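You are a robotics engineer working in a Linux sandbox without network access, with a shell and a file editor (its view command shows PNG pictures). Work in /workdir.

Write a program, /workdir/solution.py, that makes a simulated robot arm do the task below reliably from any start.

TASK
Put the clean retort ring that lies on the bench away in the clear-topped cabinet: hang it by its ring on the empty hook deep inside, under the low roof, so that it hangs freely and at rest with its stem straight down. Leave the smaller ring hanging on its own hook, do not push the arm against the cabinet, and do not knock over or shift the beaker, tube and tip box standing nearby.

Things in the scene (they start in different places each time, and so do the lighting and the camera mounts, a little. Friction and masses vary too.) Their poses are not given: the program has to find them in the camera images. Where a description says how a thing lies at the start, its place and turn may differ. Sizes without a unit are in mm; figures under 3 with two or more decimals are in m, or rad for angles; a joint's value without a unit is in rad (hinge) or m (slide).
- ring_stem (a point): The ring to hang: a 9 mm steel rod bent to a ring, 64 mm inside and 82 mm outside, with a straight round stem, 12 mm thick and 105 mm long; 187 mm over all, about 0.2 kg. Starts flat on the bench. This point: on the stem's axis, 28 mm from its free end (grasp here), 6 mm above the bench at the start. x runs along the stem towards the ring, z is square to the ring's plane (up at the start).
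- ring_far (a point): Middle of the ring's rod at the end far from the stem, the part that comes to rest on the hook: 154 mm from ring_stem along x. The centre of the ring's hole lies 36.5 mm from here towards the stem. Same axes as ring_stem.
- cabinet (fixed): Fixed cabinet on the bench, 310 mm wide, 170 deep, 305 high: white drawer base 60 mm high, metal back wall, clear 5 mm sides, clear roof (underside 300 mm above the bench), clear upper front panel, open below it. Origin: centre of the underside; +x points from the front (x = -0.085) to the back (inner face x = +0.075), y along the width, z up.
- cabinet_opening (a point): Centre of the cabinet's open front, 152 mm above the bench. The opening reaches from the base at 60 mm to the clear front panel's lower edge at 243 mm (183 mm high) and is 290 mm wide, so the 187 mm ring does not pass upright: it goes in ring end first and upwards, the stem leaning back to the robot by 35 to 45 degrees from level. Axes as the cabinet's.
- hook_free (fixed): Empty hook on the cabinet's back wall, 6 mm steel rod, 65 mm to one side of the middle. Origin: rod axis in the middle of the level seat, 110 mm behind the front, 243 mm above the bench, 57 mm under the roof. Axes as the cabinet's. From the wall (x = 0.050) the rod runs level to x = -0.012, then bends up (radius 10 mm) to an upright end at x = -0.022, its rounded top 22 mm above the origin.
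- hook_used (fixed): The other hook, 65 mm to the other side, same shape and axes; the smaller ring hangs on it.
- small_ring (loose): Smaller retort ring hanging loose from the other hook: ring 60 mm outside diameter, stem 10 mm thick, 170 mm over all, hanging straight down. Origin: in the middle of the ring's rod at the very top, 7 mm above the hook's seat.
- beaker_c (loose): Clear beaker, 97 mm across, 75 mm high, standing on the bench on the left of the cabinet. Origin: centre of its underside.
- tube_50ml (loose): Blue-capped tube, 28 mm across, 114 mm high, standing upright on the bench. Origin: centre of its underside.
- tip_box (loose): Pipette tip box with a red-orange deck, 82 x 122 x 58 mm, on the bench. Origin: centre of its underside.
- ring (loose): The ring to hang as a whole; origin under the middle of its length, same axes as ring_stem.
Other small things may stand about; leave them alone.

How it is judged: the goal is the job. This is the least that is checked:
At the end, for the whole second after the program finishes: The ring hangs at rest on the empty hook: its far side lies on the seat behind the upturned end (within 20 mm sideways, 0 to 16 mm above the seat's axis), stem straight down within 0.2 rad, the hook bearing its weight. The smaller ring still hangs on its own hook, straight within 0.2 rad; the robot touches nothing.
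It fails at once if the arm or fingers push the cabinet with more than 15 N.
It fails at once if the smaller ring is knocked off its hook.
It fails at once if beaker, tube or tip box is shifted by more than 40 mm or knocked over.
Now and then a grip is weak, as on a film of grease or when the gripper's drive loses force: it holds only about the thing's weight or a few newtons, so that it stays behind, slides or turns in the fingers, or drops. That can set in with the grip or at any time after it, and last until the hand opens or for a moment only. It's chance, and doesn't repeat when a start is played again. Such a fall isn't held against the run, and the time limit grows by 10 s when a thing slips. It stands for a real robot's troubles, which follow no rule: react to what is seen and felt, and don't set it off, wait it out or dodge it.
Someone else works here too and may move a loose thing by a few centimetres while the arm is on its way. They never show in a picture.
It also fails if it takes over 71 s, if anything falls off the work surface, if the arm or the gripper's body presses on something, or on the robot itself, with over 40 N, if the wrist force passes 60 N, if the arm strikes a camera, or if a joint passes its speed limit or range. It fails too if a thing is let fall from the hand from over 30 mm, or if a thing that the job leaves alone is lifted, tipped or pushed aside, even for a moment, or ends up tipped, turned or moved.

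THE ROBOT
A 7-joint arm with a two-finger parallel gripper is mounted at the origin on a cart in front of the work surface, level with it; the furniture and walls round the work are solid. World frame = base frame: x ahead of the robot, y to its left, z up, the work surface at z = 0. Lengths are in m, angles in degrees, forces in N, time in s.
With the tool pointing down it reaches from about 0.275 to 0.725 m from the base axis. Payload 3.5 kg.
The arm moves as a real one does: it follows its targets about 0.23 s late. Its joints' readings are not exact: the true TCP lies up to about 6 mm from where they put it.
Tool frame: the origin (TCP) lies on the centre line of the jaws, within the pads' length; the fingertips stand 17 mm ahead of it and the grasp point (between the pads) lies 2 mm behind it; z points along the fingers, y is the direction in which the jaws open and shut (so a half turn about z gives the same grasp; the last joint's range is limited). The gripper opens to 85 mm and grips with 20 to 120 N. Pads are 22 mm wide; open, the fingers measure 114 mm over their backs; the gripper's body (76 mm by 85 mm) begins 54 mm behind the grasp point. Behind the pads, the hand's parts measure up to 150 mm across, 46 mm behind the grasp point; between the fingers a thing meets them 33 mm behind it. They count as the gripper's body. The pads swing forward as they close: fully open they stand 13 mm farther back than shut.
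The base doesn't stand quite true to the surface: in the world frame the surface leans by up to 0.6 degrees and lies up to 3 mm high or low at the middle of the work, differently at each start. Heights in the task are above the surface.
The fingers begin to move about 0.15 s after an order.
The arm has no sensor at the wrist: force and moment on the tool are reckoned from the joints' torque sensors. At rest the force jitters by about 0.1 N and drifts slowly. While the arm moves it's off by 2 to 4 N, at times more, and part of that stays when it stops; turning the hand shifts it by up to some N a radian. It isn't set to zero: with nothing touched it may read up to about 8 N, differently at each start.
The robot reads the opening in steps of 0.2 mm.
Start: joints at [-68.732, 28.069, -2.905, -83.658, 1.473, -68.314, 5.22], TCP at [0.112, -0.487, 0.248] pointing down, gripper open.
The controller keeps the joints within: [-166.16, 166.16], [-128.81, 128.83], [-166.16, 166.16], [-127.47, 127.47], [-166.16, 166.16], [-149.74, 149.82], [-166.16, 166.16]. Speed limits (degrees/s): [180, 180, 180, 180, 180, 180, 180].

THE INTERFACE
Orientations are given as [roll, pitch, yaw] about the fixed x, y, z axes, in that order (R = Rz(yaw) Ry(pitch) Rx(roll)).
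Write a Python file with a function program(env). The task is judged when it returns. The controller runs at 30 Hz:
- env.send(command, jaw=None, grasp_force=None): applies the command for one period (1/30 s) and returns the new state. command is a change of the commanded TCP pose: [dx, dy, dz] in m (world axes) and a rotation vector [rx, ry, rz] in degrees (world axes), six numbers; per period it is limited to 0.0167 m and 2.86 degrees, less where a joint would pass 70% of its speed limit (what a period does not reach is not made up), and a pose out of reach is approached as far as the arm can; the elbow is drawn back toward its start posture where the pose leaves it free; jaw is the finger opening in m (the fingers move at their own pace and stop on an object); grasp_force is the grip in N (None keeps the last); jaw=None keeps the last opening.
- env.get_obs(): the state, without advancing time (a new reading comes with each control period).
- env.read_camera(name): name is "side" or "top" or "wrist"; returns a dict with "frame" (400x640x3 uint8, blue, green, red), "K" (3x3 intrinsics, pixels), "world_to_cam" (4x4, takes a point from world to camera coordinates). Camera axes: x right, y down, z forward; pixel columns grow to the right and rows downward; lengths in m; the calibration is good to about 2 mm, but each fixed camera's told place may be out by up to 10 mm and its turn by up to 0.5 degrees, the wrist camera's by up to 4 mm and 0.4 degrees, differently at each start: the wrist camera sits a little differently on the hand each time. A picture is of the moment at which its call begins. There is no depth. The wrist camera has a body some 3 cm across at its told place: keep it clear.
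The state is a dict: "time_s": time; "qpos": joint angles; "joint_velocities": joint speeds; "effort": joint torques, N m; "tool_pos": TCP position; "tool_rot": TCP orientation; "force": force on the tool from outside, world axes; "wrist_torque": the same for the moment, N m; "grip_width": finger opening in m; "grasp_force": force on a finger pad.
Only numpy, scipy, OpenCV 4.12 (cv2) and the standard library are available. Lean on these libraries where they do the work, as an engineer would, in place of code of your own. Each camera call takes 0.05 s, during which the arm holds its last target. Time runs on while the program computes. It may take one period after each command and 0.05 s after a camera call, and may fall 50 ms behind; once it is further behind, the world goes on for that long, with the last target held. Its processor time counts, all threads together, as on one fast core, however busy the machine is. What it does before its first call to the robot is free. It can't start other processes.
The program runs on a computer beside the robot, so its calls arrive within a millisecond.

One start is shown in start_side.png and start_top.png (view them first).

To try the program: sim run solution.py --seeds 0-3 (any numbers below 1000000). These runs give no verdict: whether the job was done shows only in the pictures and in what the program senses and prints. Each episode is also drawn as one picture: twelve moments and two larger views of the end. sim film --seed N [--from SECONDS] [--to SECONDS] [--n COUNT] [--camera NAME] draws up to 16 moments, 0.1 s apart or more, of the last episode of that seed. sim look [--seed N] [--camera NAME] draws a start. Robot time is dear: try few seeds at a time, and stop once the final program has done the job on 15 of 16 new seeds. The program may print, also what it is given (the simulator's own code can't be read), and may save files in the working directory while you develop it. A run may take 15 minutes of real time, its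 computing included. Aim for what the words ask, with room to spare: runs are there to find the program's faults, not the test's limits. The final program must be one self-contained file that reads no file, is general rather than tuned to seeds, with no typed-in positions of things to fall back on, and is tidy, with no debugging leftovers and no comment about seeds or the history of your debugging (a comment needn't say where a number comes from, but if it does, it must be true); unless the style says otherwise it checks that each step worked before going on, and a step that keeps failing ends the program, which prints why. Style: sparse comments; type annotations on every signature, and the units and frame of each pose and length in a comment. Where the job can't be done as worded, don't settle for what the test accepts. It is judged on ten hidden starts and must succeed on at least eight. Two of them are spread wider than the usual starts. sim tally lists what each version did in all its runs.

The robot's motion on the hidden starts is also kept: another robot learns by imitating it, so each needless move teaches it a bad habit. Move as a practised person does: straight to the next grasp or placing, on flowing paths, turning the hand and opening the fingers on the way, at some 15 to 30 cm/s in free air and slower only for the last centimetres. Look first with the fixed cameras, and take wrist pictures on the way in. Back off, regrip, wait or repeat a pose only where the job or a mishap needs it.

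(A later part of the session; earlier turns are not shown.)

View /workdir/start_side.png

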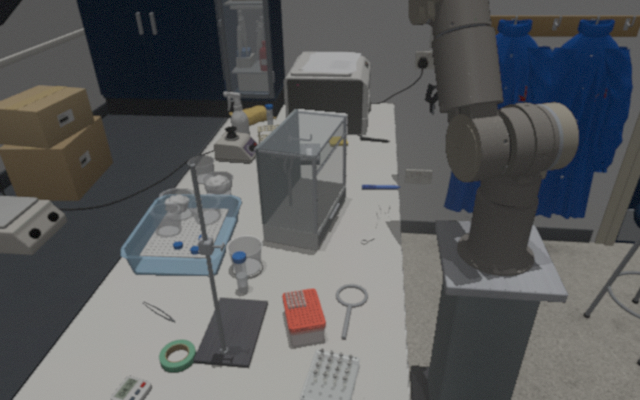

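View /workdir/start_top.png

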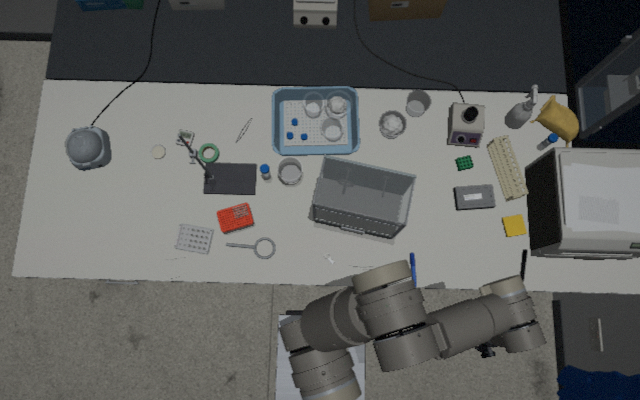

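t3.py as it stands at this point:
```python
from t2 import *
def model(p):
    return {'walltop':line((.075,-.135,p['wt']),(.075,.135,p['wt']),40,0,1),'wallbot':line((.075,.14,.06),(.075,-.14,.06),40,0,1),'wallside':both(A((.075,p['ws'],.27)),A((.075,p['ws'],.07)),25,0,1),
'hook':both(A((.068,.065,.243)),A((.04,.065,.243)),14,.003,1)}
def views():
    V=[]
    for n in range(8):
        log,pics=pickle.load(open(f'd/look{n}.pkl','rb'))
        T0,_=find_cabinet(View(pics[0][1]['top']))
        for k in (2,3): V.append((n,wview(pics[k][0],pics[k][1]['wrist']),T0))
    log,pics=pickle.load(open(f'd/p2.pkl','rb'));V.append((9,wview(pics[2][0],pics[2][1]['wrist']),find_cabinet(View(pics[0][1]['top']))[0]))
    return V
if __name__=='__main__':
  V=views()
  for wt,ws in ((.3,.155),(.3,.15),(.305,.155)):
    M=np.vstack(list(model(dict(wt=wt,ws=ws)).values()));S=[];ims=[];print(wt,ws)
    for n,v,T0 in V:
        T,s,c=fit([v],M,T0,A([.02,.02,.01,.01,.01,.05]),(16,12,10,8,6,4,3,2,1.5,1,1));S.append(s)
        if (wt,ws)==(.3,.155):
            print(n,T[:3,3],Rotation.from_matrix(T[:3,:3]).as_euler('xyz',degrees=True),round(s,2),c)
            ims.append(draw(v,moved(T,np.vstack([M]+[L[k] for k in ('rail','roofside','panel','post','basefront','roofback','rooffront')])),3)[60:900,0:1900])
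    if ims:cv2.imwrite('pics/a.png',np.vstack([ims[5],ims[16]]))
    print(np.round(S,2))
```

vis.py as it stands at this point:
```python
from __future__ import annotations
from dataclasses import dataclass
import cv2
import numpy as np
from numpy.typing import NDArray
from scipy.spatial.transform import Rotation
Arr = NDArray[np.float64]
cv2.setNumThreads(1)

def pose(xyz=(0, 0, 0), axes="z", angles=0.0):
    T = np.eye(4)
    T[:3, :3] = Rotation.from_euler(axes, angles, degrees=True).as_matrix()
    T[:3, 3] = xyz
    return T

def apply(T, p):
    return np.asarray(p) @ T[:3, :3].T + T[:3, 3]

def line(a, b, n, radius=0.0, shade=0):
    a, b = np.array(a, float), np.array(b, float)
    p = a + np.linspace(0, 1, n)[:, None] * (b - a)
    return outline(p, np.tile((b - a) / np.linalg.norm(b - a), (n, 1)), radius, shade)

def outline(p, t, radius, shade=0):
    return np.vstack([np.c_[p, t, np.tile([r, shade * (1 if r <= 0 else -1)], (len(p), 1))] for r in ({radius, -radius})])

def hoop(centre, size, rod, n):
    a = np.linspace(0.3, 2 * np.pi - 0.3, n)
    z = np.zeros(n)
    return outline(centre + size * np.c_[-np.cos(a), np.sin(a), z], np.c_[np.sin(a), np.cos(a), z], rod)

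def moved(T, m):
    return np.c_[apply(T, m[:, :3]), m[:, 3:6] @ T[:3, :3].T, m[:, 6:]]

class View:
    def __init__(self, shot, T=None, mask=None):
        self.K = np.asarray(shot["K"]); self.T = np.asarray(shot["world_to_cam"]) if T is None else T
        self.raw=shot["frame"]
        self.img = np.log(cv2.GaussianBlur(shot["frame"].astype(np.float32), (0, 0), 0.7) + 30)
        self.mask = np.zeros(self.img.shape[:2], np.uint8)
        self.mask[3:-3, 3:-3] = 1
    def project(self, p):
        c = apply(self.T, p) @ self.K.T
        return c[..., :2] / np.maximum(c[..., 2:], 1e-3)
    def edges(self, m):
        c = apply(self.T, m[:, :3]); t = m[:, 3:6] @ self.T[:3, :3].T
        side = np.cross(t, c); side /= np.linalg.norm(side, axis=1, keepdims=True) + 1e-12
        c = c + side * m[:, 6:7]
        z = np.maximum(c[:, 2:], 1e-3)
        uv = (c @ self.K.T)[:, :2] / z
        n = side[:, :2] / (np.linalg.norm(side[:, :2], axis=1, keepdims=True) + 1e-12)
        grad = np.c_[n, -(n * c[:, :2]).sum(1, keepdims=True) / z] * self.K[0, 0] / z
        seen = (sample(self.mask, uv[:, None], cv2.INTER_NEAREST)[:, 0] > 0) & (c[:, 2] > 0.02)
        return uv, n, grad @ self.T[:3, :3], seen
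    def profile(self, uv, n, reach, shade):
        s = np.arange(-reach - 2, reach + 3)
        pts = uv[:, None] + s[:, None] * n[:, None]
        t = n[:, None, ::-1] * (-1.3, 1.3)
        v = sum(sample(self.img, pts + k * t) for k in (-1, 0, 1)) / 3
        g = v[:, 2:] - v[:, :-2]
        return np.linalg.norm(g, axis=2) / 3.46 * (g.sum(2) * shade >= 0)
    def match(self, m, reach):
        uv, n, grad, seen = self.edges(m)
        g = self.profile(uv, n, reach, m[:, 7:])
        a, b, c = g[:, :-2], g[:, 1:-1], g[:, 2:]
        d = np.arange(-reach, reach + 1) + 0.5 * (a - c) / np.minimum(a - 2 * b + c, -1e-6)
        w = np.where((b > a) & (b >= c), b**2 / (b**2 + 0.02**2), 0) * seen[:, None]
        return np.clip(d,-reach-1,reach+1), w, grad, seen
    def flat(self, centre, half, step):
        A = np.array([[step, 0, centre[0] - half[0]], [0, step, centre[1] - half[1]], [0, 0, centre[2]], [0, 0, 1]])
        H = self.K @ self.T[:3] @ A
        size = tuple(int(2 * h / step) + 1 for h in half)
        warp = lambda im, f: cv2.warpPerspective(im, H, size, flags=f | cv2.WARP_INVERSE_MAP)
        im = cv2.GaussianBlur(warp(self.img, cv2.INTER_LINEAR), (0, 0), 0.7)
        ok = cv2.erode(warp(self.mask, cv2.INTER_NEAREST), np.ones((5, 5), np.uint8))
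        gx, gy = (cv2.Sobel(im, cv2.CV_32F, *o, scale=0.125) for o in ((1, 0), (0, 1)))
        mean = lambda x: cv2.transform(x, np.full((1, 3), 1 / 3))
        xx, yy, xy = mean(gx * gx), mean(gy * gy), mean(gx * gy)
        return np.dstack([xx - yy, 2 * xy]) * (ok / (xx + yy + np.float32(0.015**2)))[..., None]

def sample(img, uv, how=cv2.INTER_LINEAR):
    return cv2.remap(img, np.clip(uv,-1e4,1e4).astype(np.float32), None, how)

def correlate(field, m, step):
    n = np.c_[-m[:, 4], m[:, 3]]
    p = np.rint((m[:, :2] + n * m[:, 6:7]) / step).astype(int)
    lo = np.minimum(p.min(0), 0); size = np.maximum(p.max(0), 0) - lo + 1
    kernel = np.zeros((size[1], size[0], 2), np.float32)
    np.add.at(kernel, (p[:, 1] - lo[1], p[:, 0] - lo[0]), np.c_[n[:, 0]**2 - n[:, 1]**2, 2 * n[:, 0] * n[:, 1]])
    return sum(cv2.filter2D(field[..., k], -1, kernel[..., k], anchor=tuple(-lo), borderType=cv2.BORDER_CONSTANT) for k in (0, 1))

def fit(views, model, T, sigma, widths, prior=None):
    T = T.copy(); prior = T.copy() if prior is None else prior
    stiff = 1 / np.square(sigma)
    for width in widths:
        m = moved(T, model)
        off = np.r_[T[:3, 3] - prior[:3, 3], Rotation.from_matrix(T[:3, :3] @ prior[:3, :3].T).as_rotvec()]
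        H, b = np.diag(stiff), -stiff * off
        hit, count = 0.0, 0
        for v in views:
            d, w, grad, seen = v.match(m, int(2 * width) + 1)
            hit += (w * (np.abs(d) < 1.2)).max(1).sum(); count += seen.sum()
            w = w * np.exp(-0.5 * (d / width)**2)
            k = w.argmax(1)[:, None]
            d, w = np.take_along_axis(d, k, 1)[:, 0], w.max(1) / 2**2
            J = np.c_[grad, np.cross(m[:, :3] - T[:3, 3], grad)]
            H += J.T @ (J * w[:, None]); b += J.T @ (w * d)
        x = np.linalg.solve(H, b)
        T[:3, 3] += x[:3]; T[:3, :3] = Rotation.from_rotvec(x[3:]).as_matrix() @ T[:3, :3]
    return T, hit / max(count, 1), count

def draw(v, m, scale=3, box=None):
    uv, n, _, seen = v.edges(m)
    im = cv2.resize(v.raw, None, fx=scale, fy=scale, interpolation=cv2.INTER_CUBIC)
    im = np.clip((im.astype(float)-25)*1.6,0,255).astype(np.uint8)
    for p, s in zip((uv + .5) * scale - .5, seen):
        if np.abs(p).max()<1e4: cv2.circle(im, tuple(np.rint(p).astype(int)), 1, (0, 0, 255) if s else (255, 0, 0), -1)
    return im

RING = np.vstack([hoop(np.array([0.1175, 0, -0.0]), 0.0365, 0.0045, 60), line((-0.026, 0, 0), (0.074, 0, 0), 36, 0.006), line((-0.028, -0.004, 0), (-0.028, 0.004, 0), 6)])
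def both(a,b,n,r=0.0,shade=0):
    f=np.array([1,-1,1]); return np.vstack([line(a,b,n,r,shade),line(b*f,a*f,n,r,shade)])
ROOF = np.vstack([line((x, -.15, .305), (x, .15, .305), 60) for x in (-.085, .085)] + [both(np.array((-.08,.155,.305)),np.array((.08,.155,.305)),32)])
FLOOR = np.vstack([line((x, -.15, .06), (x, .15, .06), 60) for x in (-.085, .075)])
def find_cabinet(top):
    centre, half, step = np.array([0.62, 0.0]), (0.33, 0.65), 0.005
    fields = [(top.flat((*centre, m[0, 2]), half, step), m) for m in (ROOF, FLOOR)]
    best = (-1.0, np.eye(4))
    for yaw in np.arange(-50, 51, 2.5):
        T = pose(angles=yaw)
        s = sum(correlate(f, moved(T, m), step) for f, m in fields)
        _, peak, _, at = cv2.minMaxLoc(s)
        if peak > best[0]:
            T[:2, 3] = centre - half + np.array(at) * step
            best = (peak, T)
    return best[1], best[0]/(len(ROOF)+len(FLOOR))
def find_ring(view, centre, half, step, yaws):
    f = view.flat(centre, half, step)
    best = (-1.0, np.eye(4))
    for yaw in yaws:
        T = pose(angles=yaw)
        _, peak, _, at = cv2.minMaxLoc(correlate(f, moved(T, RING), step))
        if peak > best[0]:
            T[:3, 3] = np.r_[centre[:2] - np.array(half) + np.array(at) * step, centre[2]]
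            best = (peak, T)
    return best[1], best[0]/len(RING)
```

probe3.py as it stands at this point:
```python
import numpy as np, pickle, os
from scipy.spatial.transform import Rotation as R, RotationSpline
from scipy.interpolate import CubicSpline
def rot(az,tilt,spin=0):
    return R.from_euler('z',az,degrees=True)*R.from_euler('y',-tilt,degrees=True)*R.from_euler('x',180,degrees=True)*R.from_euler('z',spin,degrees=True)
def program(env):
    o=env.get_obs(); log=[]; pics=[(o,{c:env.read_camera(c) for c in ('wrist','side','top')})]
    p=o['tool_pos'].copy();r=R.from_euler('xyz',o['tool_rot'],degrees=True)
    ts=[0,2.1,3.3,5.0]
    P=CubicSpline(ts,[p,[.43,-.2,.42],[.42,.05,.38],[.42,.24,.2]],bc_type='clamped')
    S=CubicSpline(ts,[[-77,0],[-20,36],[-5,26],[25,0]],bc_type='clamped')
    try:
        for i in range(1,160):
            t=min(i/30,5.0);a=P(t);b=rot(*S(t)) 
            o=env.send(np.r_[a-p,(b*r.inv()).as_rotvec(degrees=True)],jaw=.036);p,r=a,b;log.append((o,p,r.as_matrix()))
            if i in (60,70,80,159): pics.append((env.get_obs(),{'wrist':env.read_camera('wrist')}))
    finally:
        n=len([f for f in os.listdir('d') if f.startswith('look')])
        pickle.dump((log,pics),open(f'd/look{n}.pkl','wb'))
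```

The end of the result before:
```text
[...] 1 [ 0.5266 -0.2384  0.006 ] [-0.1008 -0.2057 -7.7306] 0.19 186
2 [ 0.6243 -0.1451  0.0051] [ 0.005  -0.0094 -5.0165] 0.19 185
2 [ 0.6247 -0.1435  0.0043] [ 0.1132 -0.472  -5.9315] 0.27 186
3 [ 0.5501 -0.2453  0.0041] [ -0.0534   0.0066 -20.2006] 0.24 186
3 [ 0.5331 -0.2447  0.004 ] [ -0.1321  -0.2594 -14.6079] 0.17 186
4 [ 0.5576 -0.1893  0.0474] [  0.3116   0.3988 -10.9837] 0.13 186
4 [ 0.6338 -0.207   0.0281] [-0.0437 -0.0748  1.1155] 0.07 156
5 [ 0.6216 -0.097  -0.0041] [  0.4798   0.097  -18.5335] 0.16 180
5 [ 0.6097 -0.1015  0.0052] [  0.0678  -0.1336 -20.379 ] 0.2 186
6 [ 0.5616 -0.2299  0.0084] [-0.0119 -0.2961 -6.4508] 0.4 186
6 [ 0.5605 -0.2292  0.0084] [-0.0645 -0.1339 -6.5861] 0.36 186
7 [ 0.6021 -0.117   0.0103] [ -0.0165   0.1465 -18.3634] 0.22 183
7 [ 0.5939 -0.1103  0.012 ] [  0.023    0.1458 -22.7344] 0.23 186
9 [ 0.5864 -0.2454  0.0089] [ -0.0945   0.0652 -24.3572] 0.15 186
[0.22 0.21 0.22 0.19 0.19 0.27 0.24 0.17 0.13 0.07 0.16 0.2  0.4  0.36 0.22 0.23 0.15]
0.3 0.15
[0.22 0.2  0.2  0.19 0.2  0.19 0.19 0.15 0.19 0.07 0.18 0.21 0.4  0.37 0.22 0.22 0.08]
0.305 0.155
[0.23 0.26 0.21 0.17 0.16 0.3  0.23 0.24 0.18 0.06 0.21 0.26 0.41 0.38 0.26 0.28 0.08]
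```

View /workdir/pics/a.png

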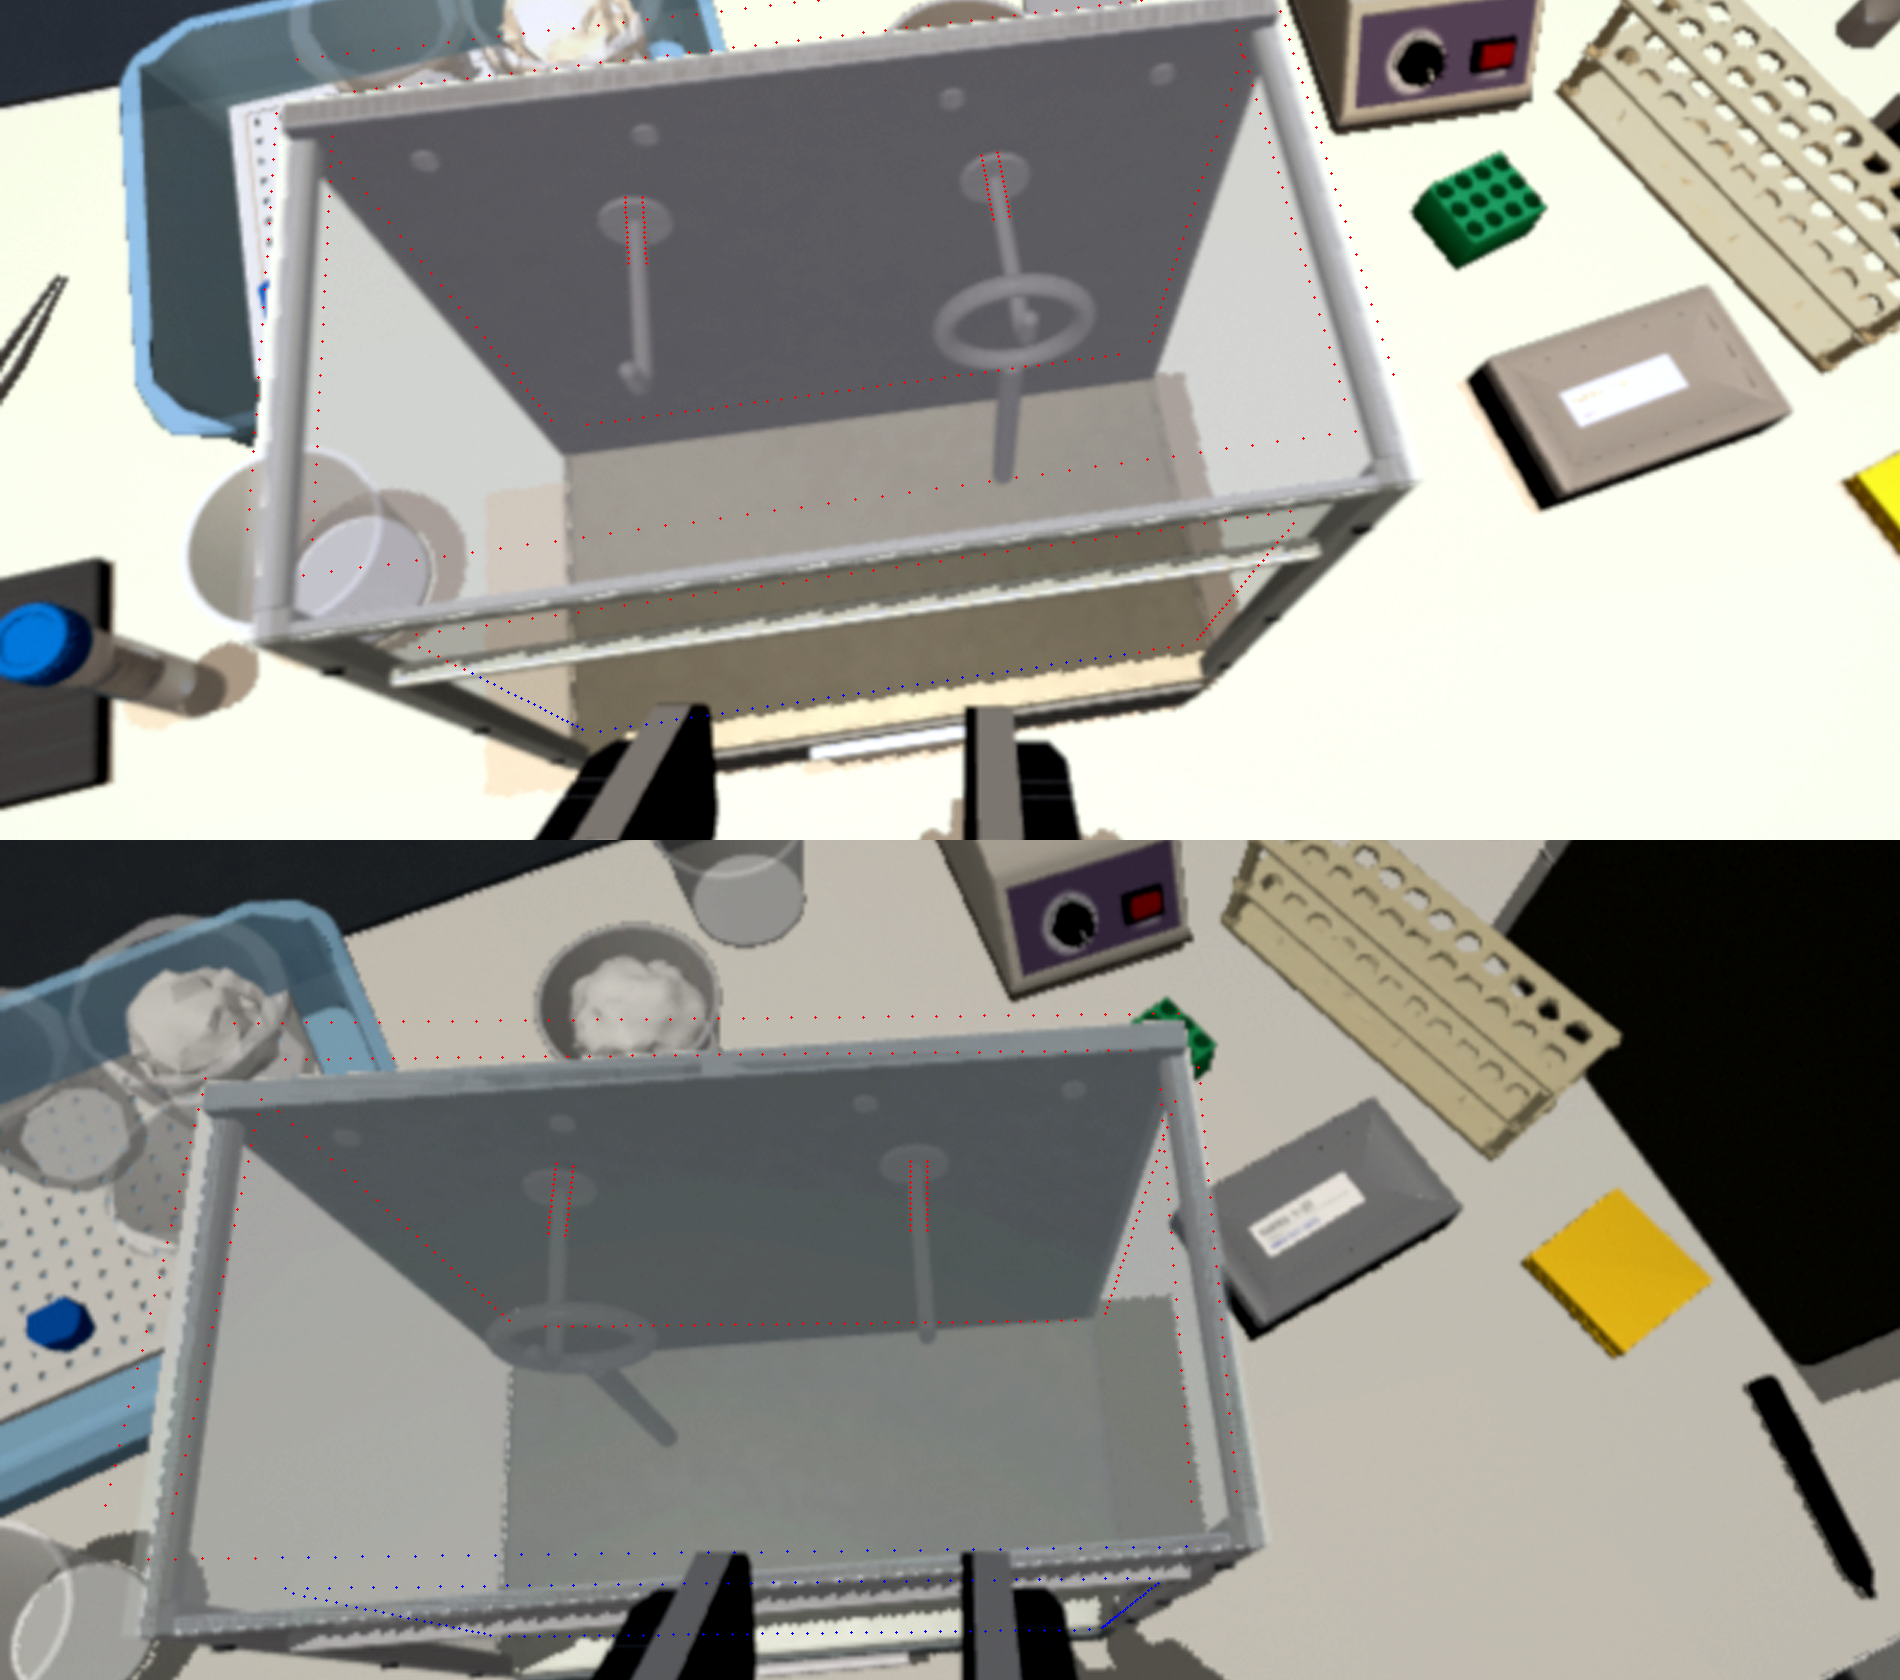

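```bash
cd /workdir; sed -i 's/,40,0,1)/,40,0,-1)/g; s/,25,0,1)/,25,0,-1)/' t3.py; python3 t3.py
```

View /workdir/pics/a.png

```text
0.3 0.155
0 [ 0.576  -0.2362  0.0022] [ 0.2451 -0.0512 -4.8261] 0.9 186
0 [ 0.5753 -0.2356  0.0017] [ 0.2665  0.0014 -4.8821] 0.9 186
1 [ 0.5609 -0.2426  0.0083] [ -0.1543   0.5079 -11.6776] 0.93 186
1 [ 0.5615 -0.2416  0.008 ] [ -0.1383   0.5199 -11.7393] 0.93 186
2 [ 0.6081 -0.1433  0.0065] [-0.1425  0.4085 -6.1121] 0.91 185
2 [ 0.6073 -0.1423  0.0064] [-0.0902  0.3918 -6.2008] 0.93 186
3 [ 0.5652 -0.2506 -0.0003] [ -0.0722   0.0595 -20.2602] 0.76 186
3 [ 0.5631 -0.2506  0.0006] [ -0.1596  -0.0088 -20.4584] 0.87 186
4 [ 0.6204 -0.2081  0.0085] [-0.0765 -0.1819 -5.2587] 0.88 177
4 [ 0.6206 -0.2072  0.0079] [-0.0374 -0.1784 -5.3223] 0.87 186
5 [ 0.5986 -0.0951  0.0052] [  0.0347   0.4795 -20.2435] 0.69 179
5 [ 0.598  -0.0941  0.0021] [  0.3385   0.7081 -20.1241] 0.82 186
6 [ 0.557  -0.2298  0.0091] [-0.1751 -0.2015 -6.6631] 0.83 186
6 [ 0.5572 -0.2292  0.0084] [-0.2048 -0.1783 -6.7604] 0.84 186
7 [ 0.5936 -0.108   0.0062] [  0.9034   0.5216 -18.0737] 0.72 182
7 [ 0.5895 -0.1124  0.0112] [ -0.0351  -0.0476 -18.8289] 0.89 186
9 [ 0.579  -0.243   0.0071] [  0.5148   0.1226 -20.2428] 0.8 186
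[0.9  0.9  0.93 0.93 0.91 0.93 0.76 0.87 0.88 0.87 0.69 0.82 0.83 0.84 0.72 0.89 0.8 ]
0.3 0.15
[0.74 0.78 0.74 0.74 0.69 0.7  0.76 0.77 0.66 0.68 0.73 0.78 0.76 0.83 0.79 0.71 0.6 ]
0.305 0.155
[0.89 0.85 0.93 0.87 0.92 0.93 0.76 0.77 0.86 0.88 0.72 0.77 0.83 0.85 0.67 0.9  0.81]
```

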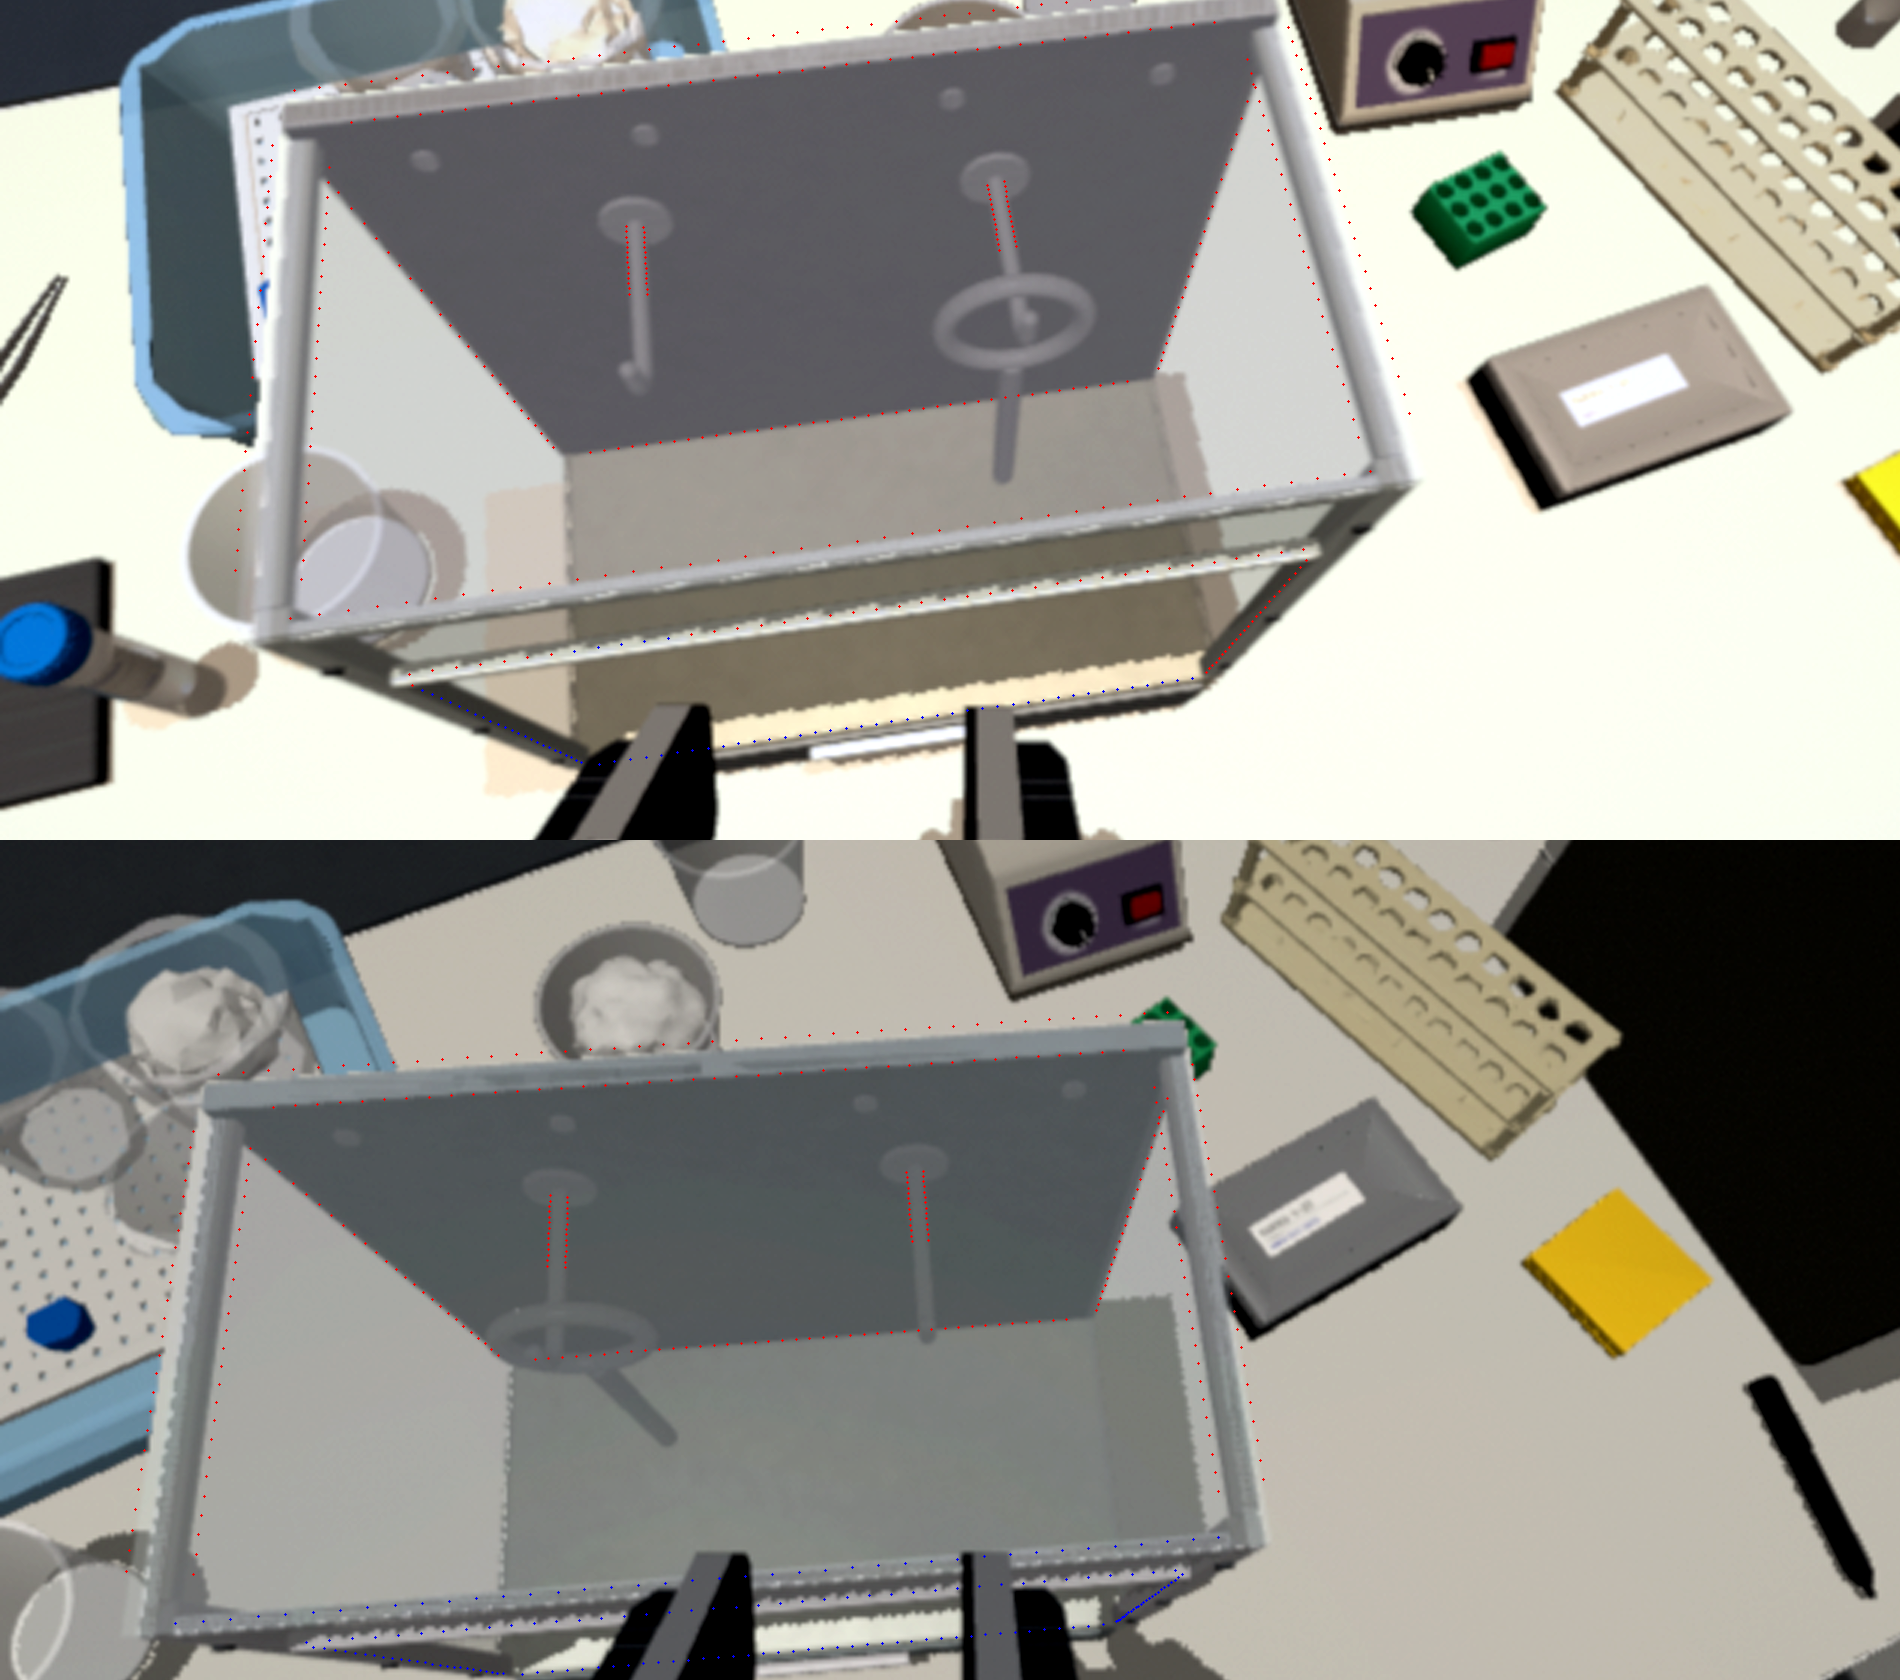

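```bash
cd /workdir; python3 - <<'E'
s=open('vis.py').read()
s=s.replace('np.log(cv2.GaussianBlur(shot["frame"].astype(np.float32), (0, 0), 0.7) + 30)','cv2.GaussianBlur(shot["frame"].astype(np.float32), (0, 0), 0.7) + 30')
s=s.replace("/ 3.46 * (g.sum","/ (3.46 * v.mean((1, 2))[:, None] + 1) * (g.sum")
s=s.replace("im = cv2.GaussianBlur(warp(self.img, cv2.INTER_LINEAR), (0, 0), 0.7)","im = cv2.GaussianBlur(warp(np.log(self.img), cv2.INTER_LINEAR), (0, 0), 0.7)")
open('vis.py','w').write(s)
E
cat > t4.py <<'E'
from t3 import *
def pads(w,th=.0075):
    z=.017-(.057-np.sqrt(.057**2-(w/2-.006)**2));h=w/2;m=[]
    for s in (1,-1):
        c=[(.011,s*(h+th),z-.008),(.011,s*(h+th),z),(.011,s*h,z),(-.011,s*h,z),(-.011,s*h,z-.016)]
        c=A(c[::s])
        for a,b in zip(c[:-1],c[1:]):
            d=(b-a)/np.linalg.norm(b-a)*.0012;m.append(line(a+d,b-d,10,0,SH))
    return np.vstack(m)
ims=[]
for SH in (1,-1):
 for n in range(8):
    log,pics=pickle.load(open(f'd/look{n}.pkl','rb'));out=[]
    for ks in ([0],[1,2,3],[4]):
        o,c=pics[ks[0]];c=dict(c['wrist']);c['frame']=np.mean([pics[k][1]['wrist']['frame'] for k in ks],0).astype(np.uint8)
        v=View(c,c['world_to_cam']@tool(o));M=pads(o['grip_width'])
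        T,s,_=fit([v],M,pose((-.003,0,0)),A([.004,.004,.004,1e-4,1e-4,1e-4]),(10,8,6,4,3,2,1.5,1,1));out.append(np.r_[T[:3,3]*1000,s])
        if n<4 and SH==1:ims.append(draw(v,moved(T,M),4)[900:1400,250:1750][:, :1500] if ks==[0] else draw(v,moved(T,M),4)[900:1400,850:1500])
    print(SH,n,*np.round(out,2))
cv2.imwrite('pics/a.png',np.vstack([np.hstack(ims[i*3:i*3+3]) for i in range(4)]))
E
python3 t4.py
```

```text
1 0 [-1.57  1.48  5.65  0.17] [-1.77  1.62  1.74  0.36] [-12.78  -0.68 -21.59   0.28]
1 1 [1.22 1.05 1.91 0.15] [0.97 1.03 3.05 0.31] [-10.2   -0.64   0.4    0.13]
1 2 [0.2  1.4  2.41 0.13] [ 3.81 -1.01 -9.1   0.26] [-5.43 -0.65  1.94  0.2 ]
1 3 [0.09 1.77 6.3  0.15] [-0.98  2.15  1.46  0.38] [-0.15  2.18  1.68  0.27]
1 4 [0.37 0.26 4.74 0.15] [0.43 2.33 2.   0.29] [-1.34  2.39  0.91  0.2 ]
1 5 [-1.8   3.29  2.84  0.15] [-7.81 -3.41 -2.36  0.15] [-18.7   -3.37  -8.65   0.16]
1 6 [ 1.85 -0.31  2.06  0.19] [-1.04  1.35  0.63  0.31] [-17.74   0.33  -9.7    0.08]
1 7 [-2.95 -1.18  6.77  0.17] [-1.31  1.47 -2.31  0.39] [-19.2    0.37 -12.06   0.14]
-1 0 [-4.07 -0.61 -0.86  0.96] [-4.42 -0.76 -0.08  0.71] [-4.48 -0.77 -0.14  0.75]
-1 1 [-3.49  0.18  7.54  0.74] [-0.49 -1.27  2.09  0.74] [-0.78 -1.28  2.24  0.85]
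-1 2 [-5.26 -1.35  3.42  0.83] [-2.69 -2.86 -0.86  0.83] [-2.69 -2.84 -0.97  0.87]
-1 3 [-3.89 -0.29 -1.29  0.72] [-4.47 -0.11  0.59  0.7 ] [-4.53 -0.1   0.49  0.74]
-1 4 [-2.73 -0.37 -2.19  0.72] [-2.51 -0.4  -2.32  0.77] [-3.28 -0.46 -1.12  0.92]
-1 5 [-3.72 -3.56  2.14  0.66] [-1.46 -5.41 -1.68  0.85] [-1.55 -5.42 -1.71  0.96]
-1 6 [-2.55 -0.22  0.05  0.64] [-1.46 -1.24 -1.85  0.93] [-1.49 -1.25 -1.85  0.94]
-1 7 [-1.99 -0.82 -4.7   0.73] [-2.38 -0.98 -3.69  0.81] [-2.43 -0.97 -3.61  0.83]
```

```bash
cd /workdir; cat > t5.py <<'E'
from t3 import *
def pads(w,th=.0066):
    z=.017-(.057-np.sqrt(.057**2-(w/2-.006)**2));h=w/2;m=[]
    for s in (1,-1):
        c=[(.011,s*(h+th),z-.008),(.011,s*(h+th),z),(.011,s*h,z),(-.011,s*h,z),(-.011,s*h,z-.016)]
        c=A(c[::s])
        for a,b in zip(c[:-1],c[1:]):
            d=(b-a)/np.linalg.norm(b-a)*.0012;m.append(line(a+d,b-d,10,0,-1))
    return np.vstack(m)
ims=[];ims2=[]
CM=np.vstack(list(model(dict(wt=.3,ws=.155)).values()))
for n in range(8):
    log,pics=pickle.load(open(f'd/look{n}.pkl','rb'));out=[]
    for ks in ([1,2,3],[4]):
        o,c=pics[ks[0]];c=dict(c['wrist']);c['frame']=np.mean([pics[k][1]['wrist']['frame'] for k in ks],0).astype(np.uint8)
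        v=View(c,c['world_to_cam']@tool(o));M=pads(o['grip_width'])
        T,s,_=fit([v],M,pose((-.003,0,0)),A([.004,.004,.004,1e-4,1e-4,1e-4]),(10,8,6,4,3,2,1.5,1,1));out.append(np.r_[T[:3,3]*1000,s])
    ims.append(draw(v,moved(T,M),4)[940:1340,800:1450])
    def wv(k):
        o,c=pics[k];c=dict(c['wrist']);c['world_to_cam']=c['world_to_cam']@tool(o)@T@np.linalg.inv(tool(o));return wview(o,c)
    top=View(pics[0][1]['top']);T0,_=find_cabinet(top);R0,_=find_ring(top,A([.5,.1,.005]),(.25,.5),.0025,np.arange(0,360,6))
    Tc,sc,_=fit([wv(3)],CM,T0,A([.02,.02,.01,.01,.01,.05]),(16,12,10,8,6,4,3,2,1.5,1,1))
    v=wv(4);t=time.time();R1,s1=find_ring(v,A([.45,.22,.005]),(.3,.3),.002,np.arange(0,360,5))
    R2,s2,c2=fit([v],RING,R1,A([.01,.01,.01,.003,.003,.1]),(4,3,2,1.5,1,1,1))
    print(n,*np.round(out,2),'cab',Tc[:3,3],round(sc,2),'ring',R0[:3,3],R2[:3,3],np.round([s1,s2,c2],2))
    uv=v.project(apply(R2,[.06,0,0]))*3;im=np.pad(draw(v,moved(R2,RING),3),((500,500),(500,500),(0,0)));u,w=uv.astype(int)+500;ims2.append(im[w-300:w+300,u-320:u+320])
cv2.imwrite('pics/a.png',np.vstack([np.hstack(ims[i*2:i*2+2]) for i in range(2)]))
cv2.imwrite('pics/b.png',np.vstack([np.hstack((ims2+ims2)[i*3:i*3+3]) for i in range(3)]))
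E
python3 t5.py
```

View /workdir/pics/a.png

View /workdir/pics/b.png

```text
0 [-3.08 -0.64 -2.51  0.88] [-3.06 -0.64 -2.87  0.89] cab [ 0.5788 -0.2371  0.0017] 0.9 ring [0.59  0.225 0.005] [0.5875 0.2247 0.0013] [  0.77   0.75 171.  ]
1 [ 0.3  -1.13  0.58  0.83] [ 0.38 -1.13 -0.07  0.93] cab [ 0.5606 -0.2424  0.0082] 0.93 ring [0.3675 0.2375 0.005 ] [0.3825 0.2376 0.0062] [  0.84   0.83 198.  ]
2 [-1.26 -2.66 -3.6   0.87] [-1.18 -2.64 -3.93  0.89] cab [ 0.6094 -0.1457  0.0045] 0.93 ring [0.44  0.255 0.005] [ 0.4415  0.262  -0.001 ] [  0.83   0.75 198.  ]
3 [-3.34 -0.04 -1.51  0.85] [-3.43 -0.11 -1.56  0.9 ] cab [ 0.5661 -0.2512  0.0022] 0.86 ring [0.3875 0.1775 0.005 ] [0.416  0.1796 0.0001] [  0.71   0.56 191.  ]
4 [-2.21 -0.26 -2.99  0.86] [-1.92 -0.27 -3.68  0.92] cab [ 0.6239 -0.2083  0.0065] 0.87 ring [0.57  0.02  0.005] [ 0.5749  0.0082 -0.0022] [  0.85   0.58 191.  ]
5 [-0.09 -5.07 -4.32  0.77] [-0.01 -5.07 -4.79  0.89] cab [ 0.5987 -0.0997 -0.0006] 0.83 ring [0.3825 0.2225 0.005 ] [0.3897 0.2143 0.0043] [  0.75   0.58 198.  ]
6 [-0.19 -1.05 -4.32  0.92] [-0.19 -1.06 -4.37  0.93] cab [ 0.5594 -0.2309  0.0052] 0.85 ring [0.395 0.225 0.005] [0.3893 0.2606 0.0001] [  0.91   0.48 198.  ]
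7 [-1.   -0.79 -6.32  0.92] [-0.99 -0.79 -6.34  0.91] cab [ 0.5934 -0.1143  0.0071] 0.88 ring [0.3925 0.2325 0.005 ] [0.42   0.263  0.0036] [  0.82   0.65 198.  ]
```

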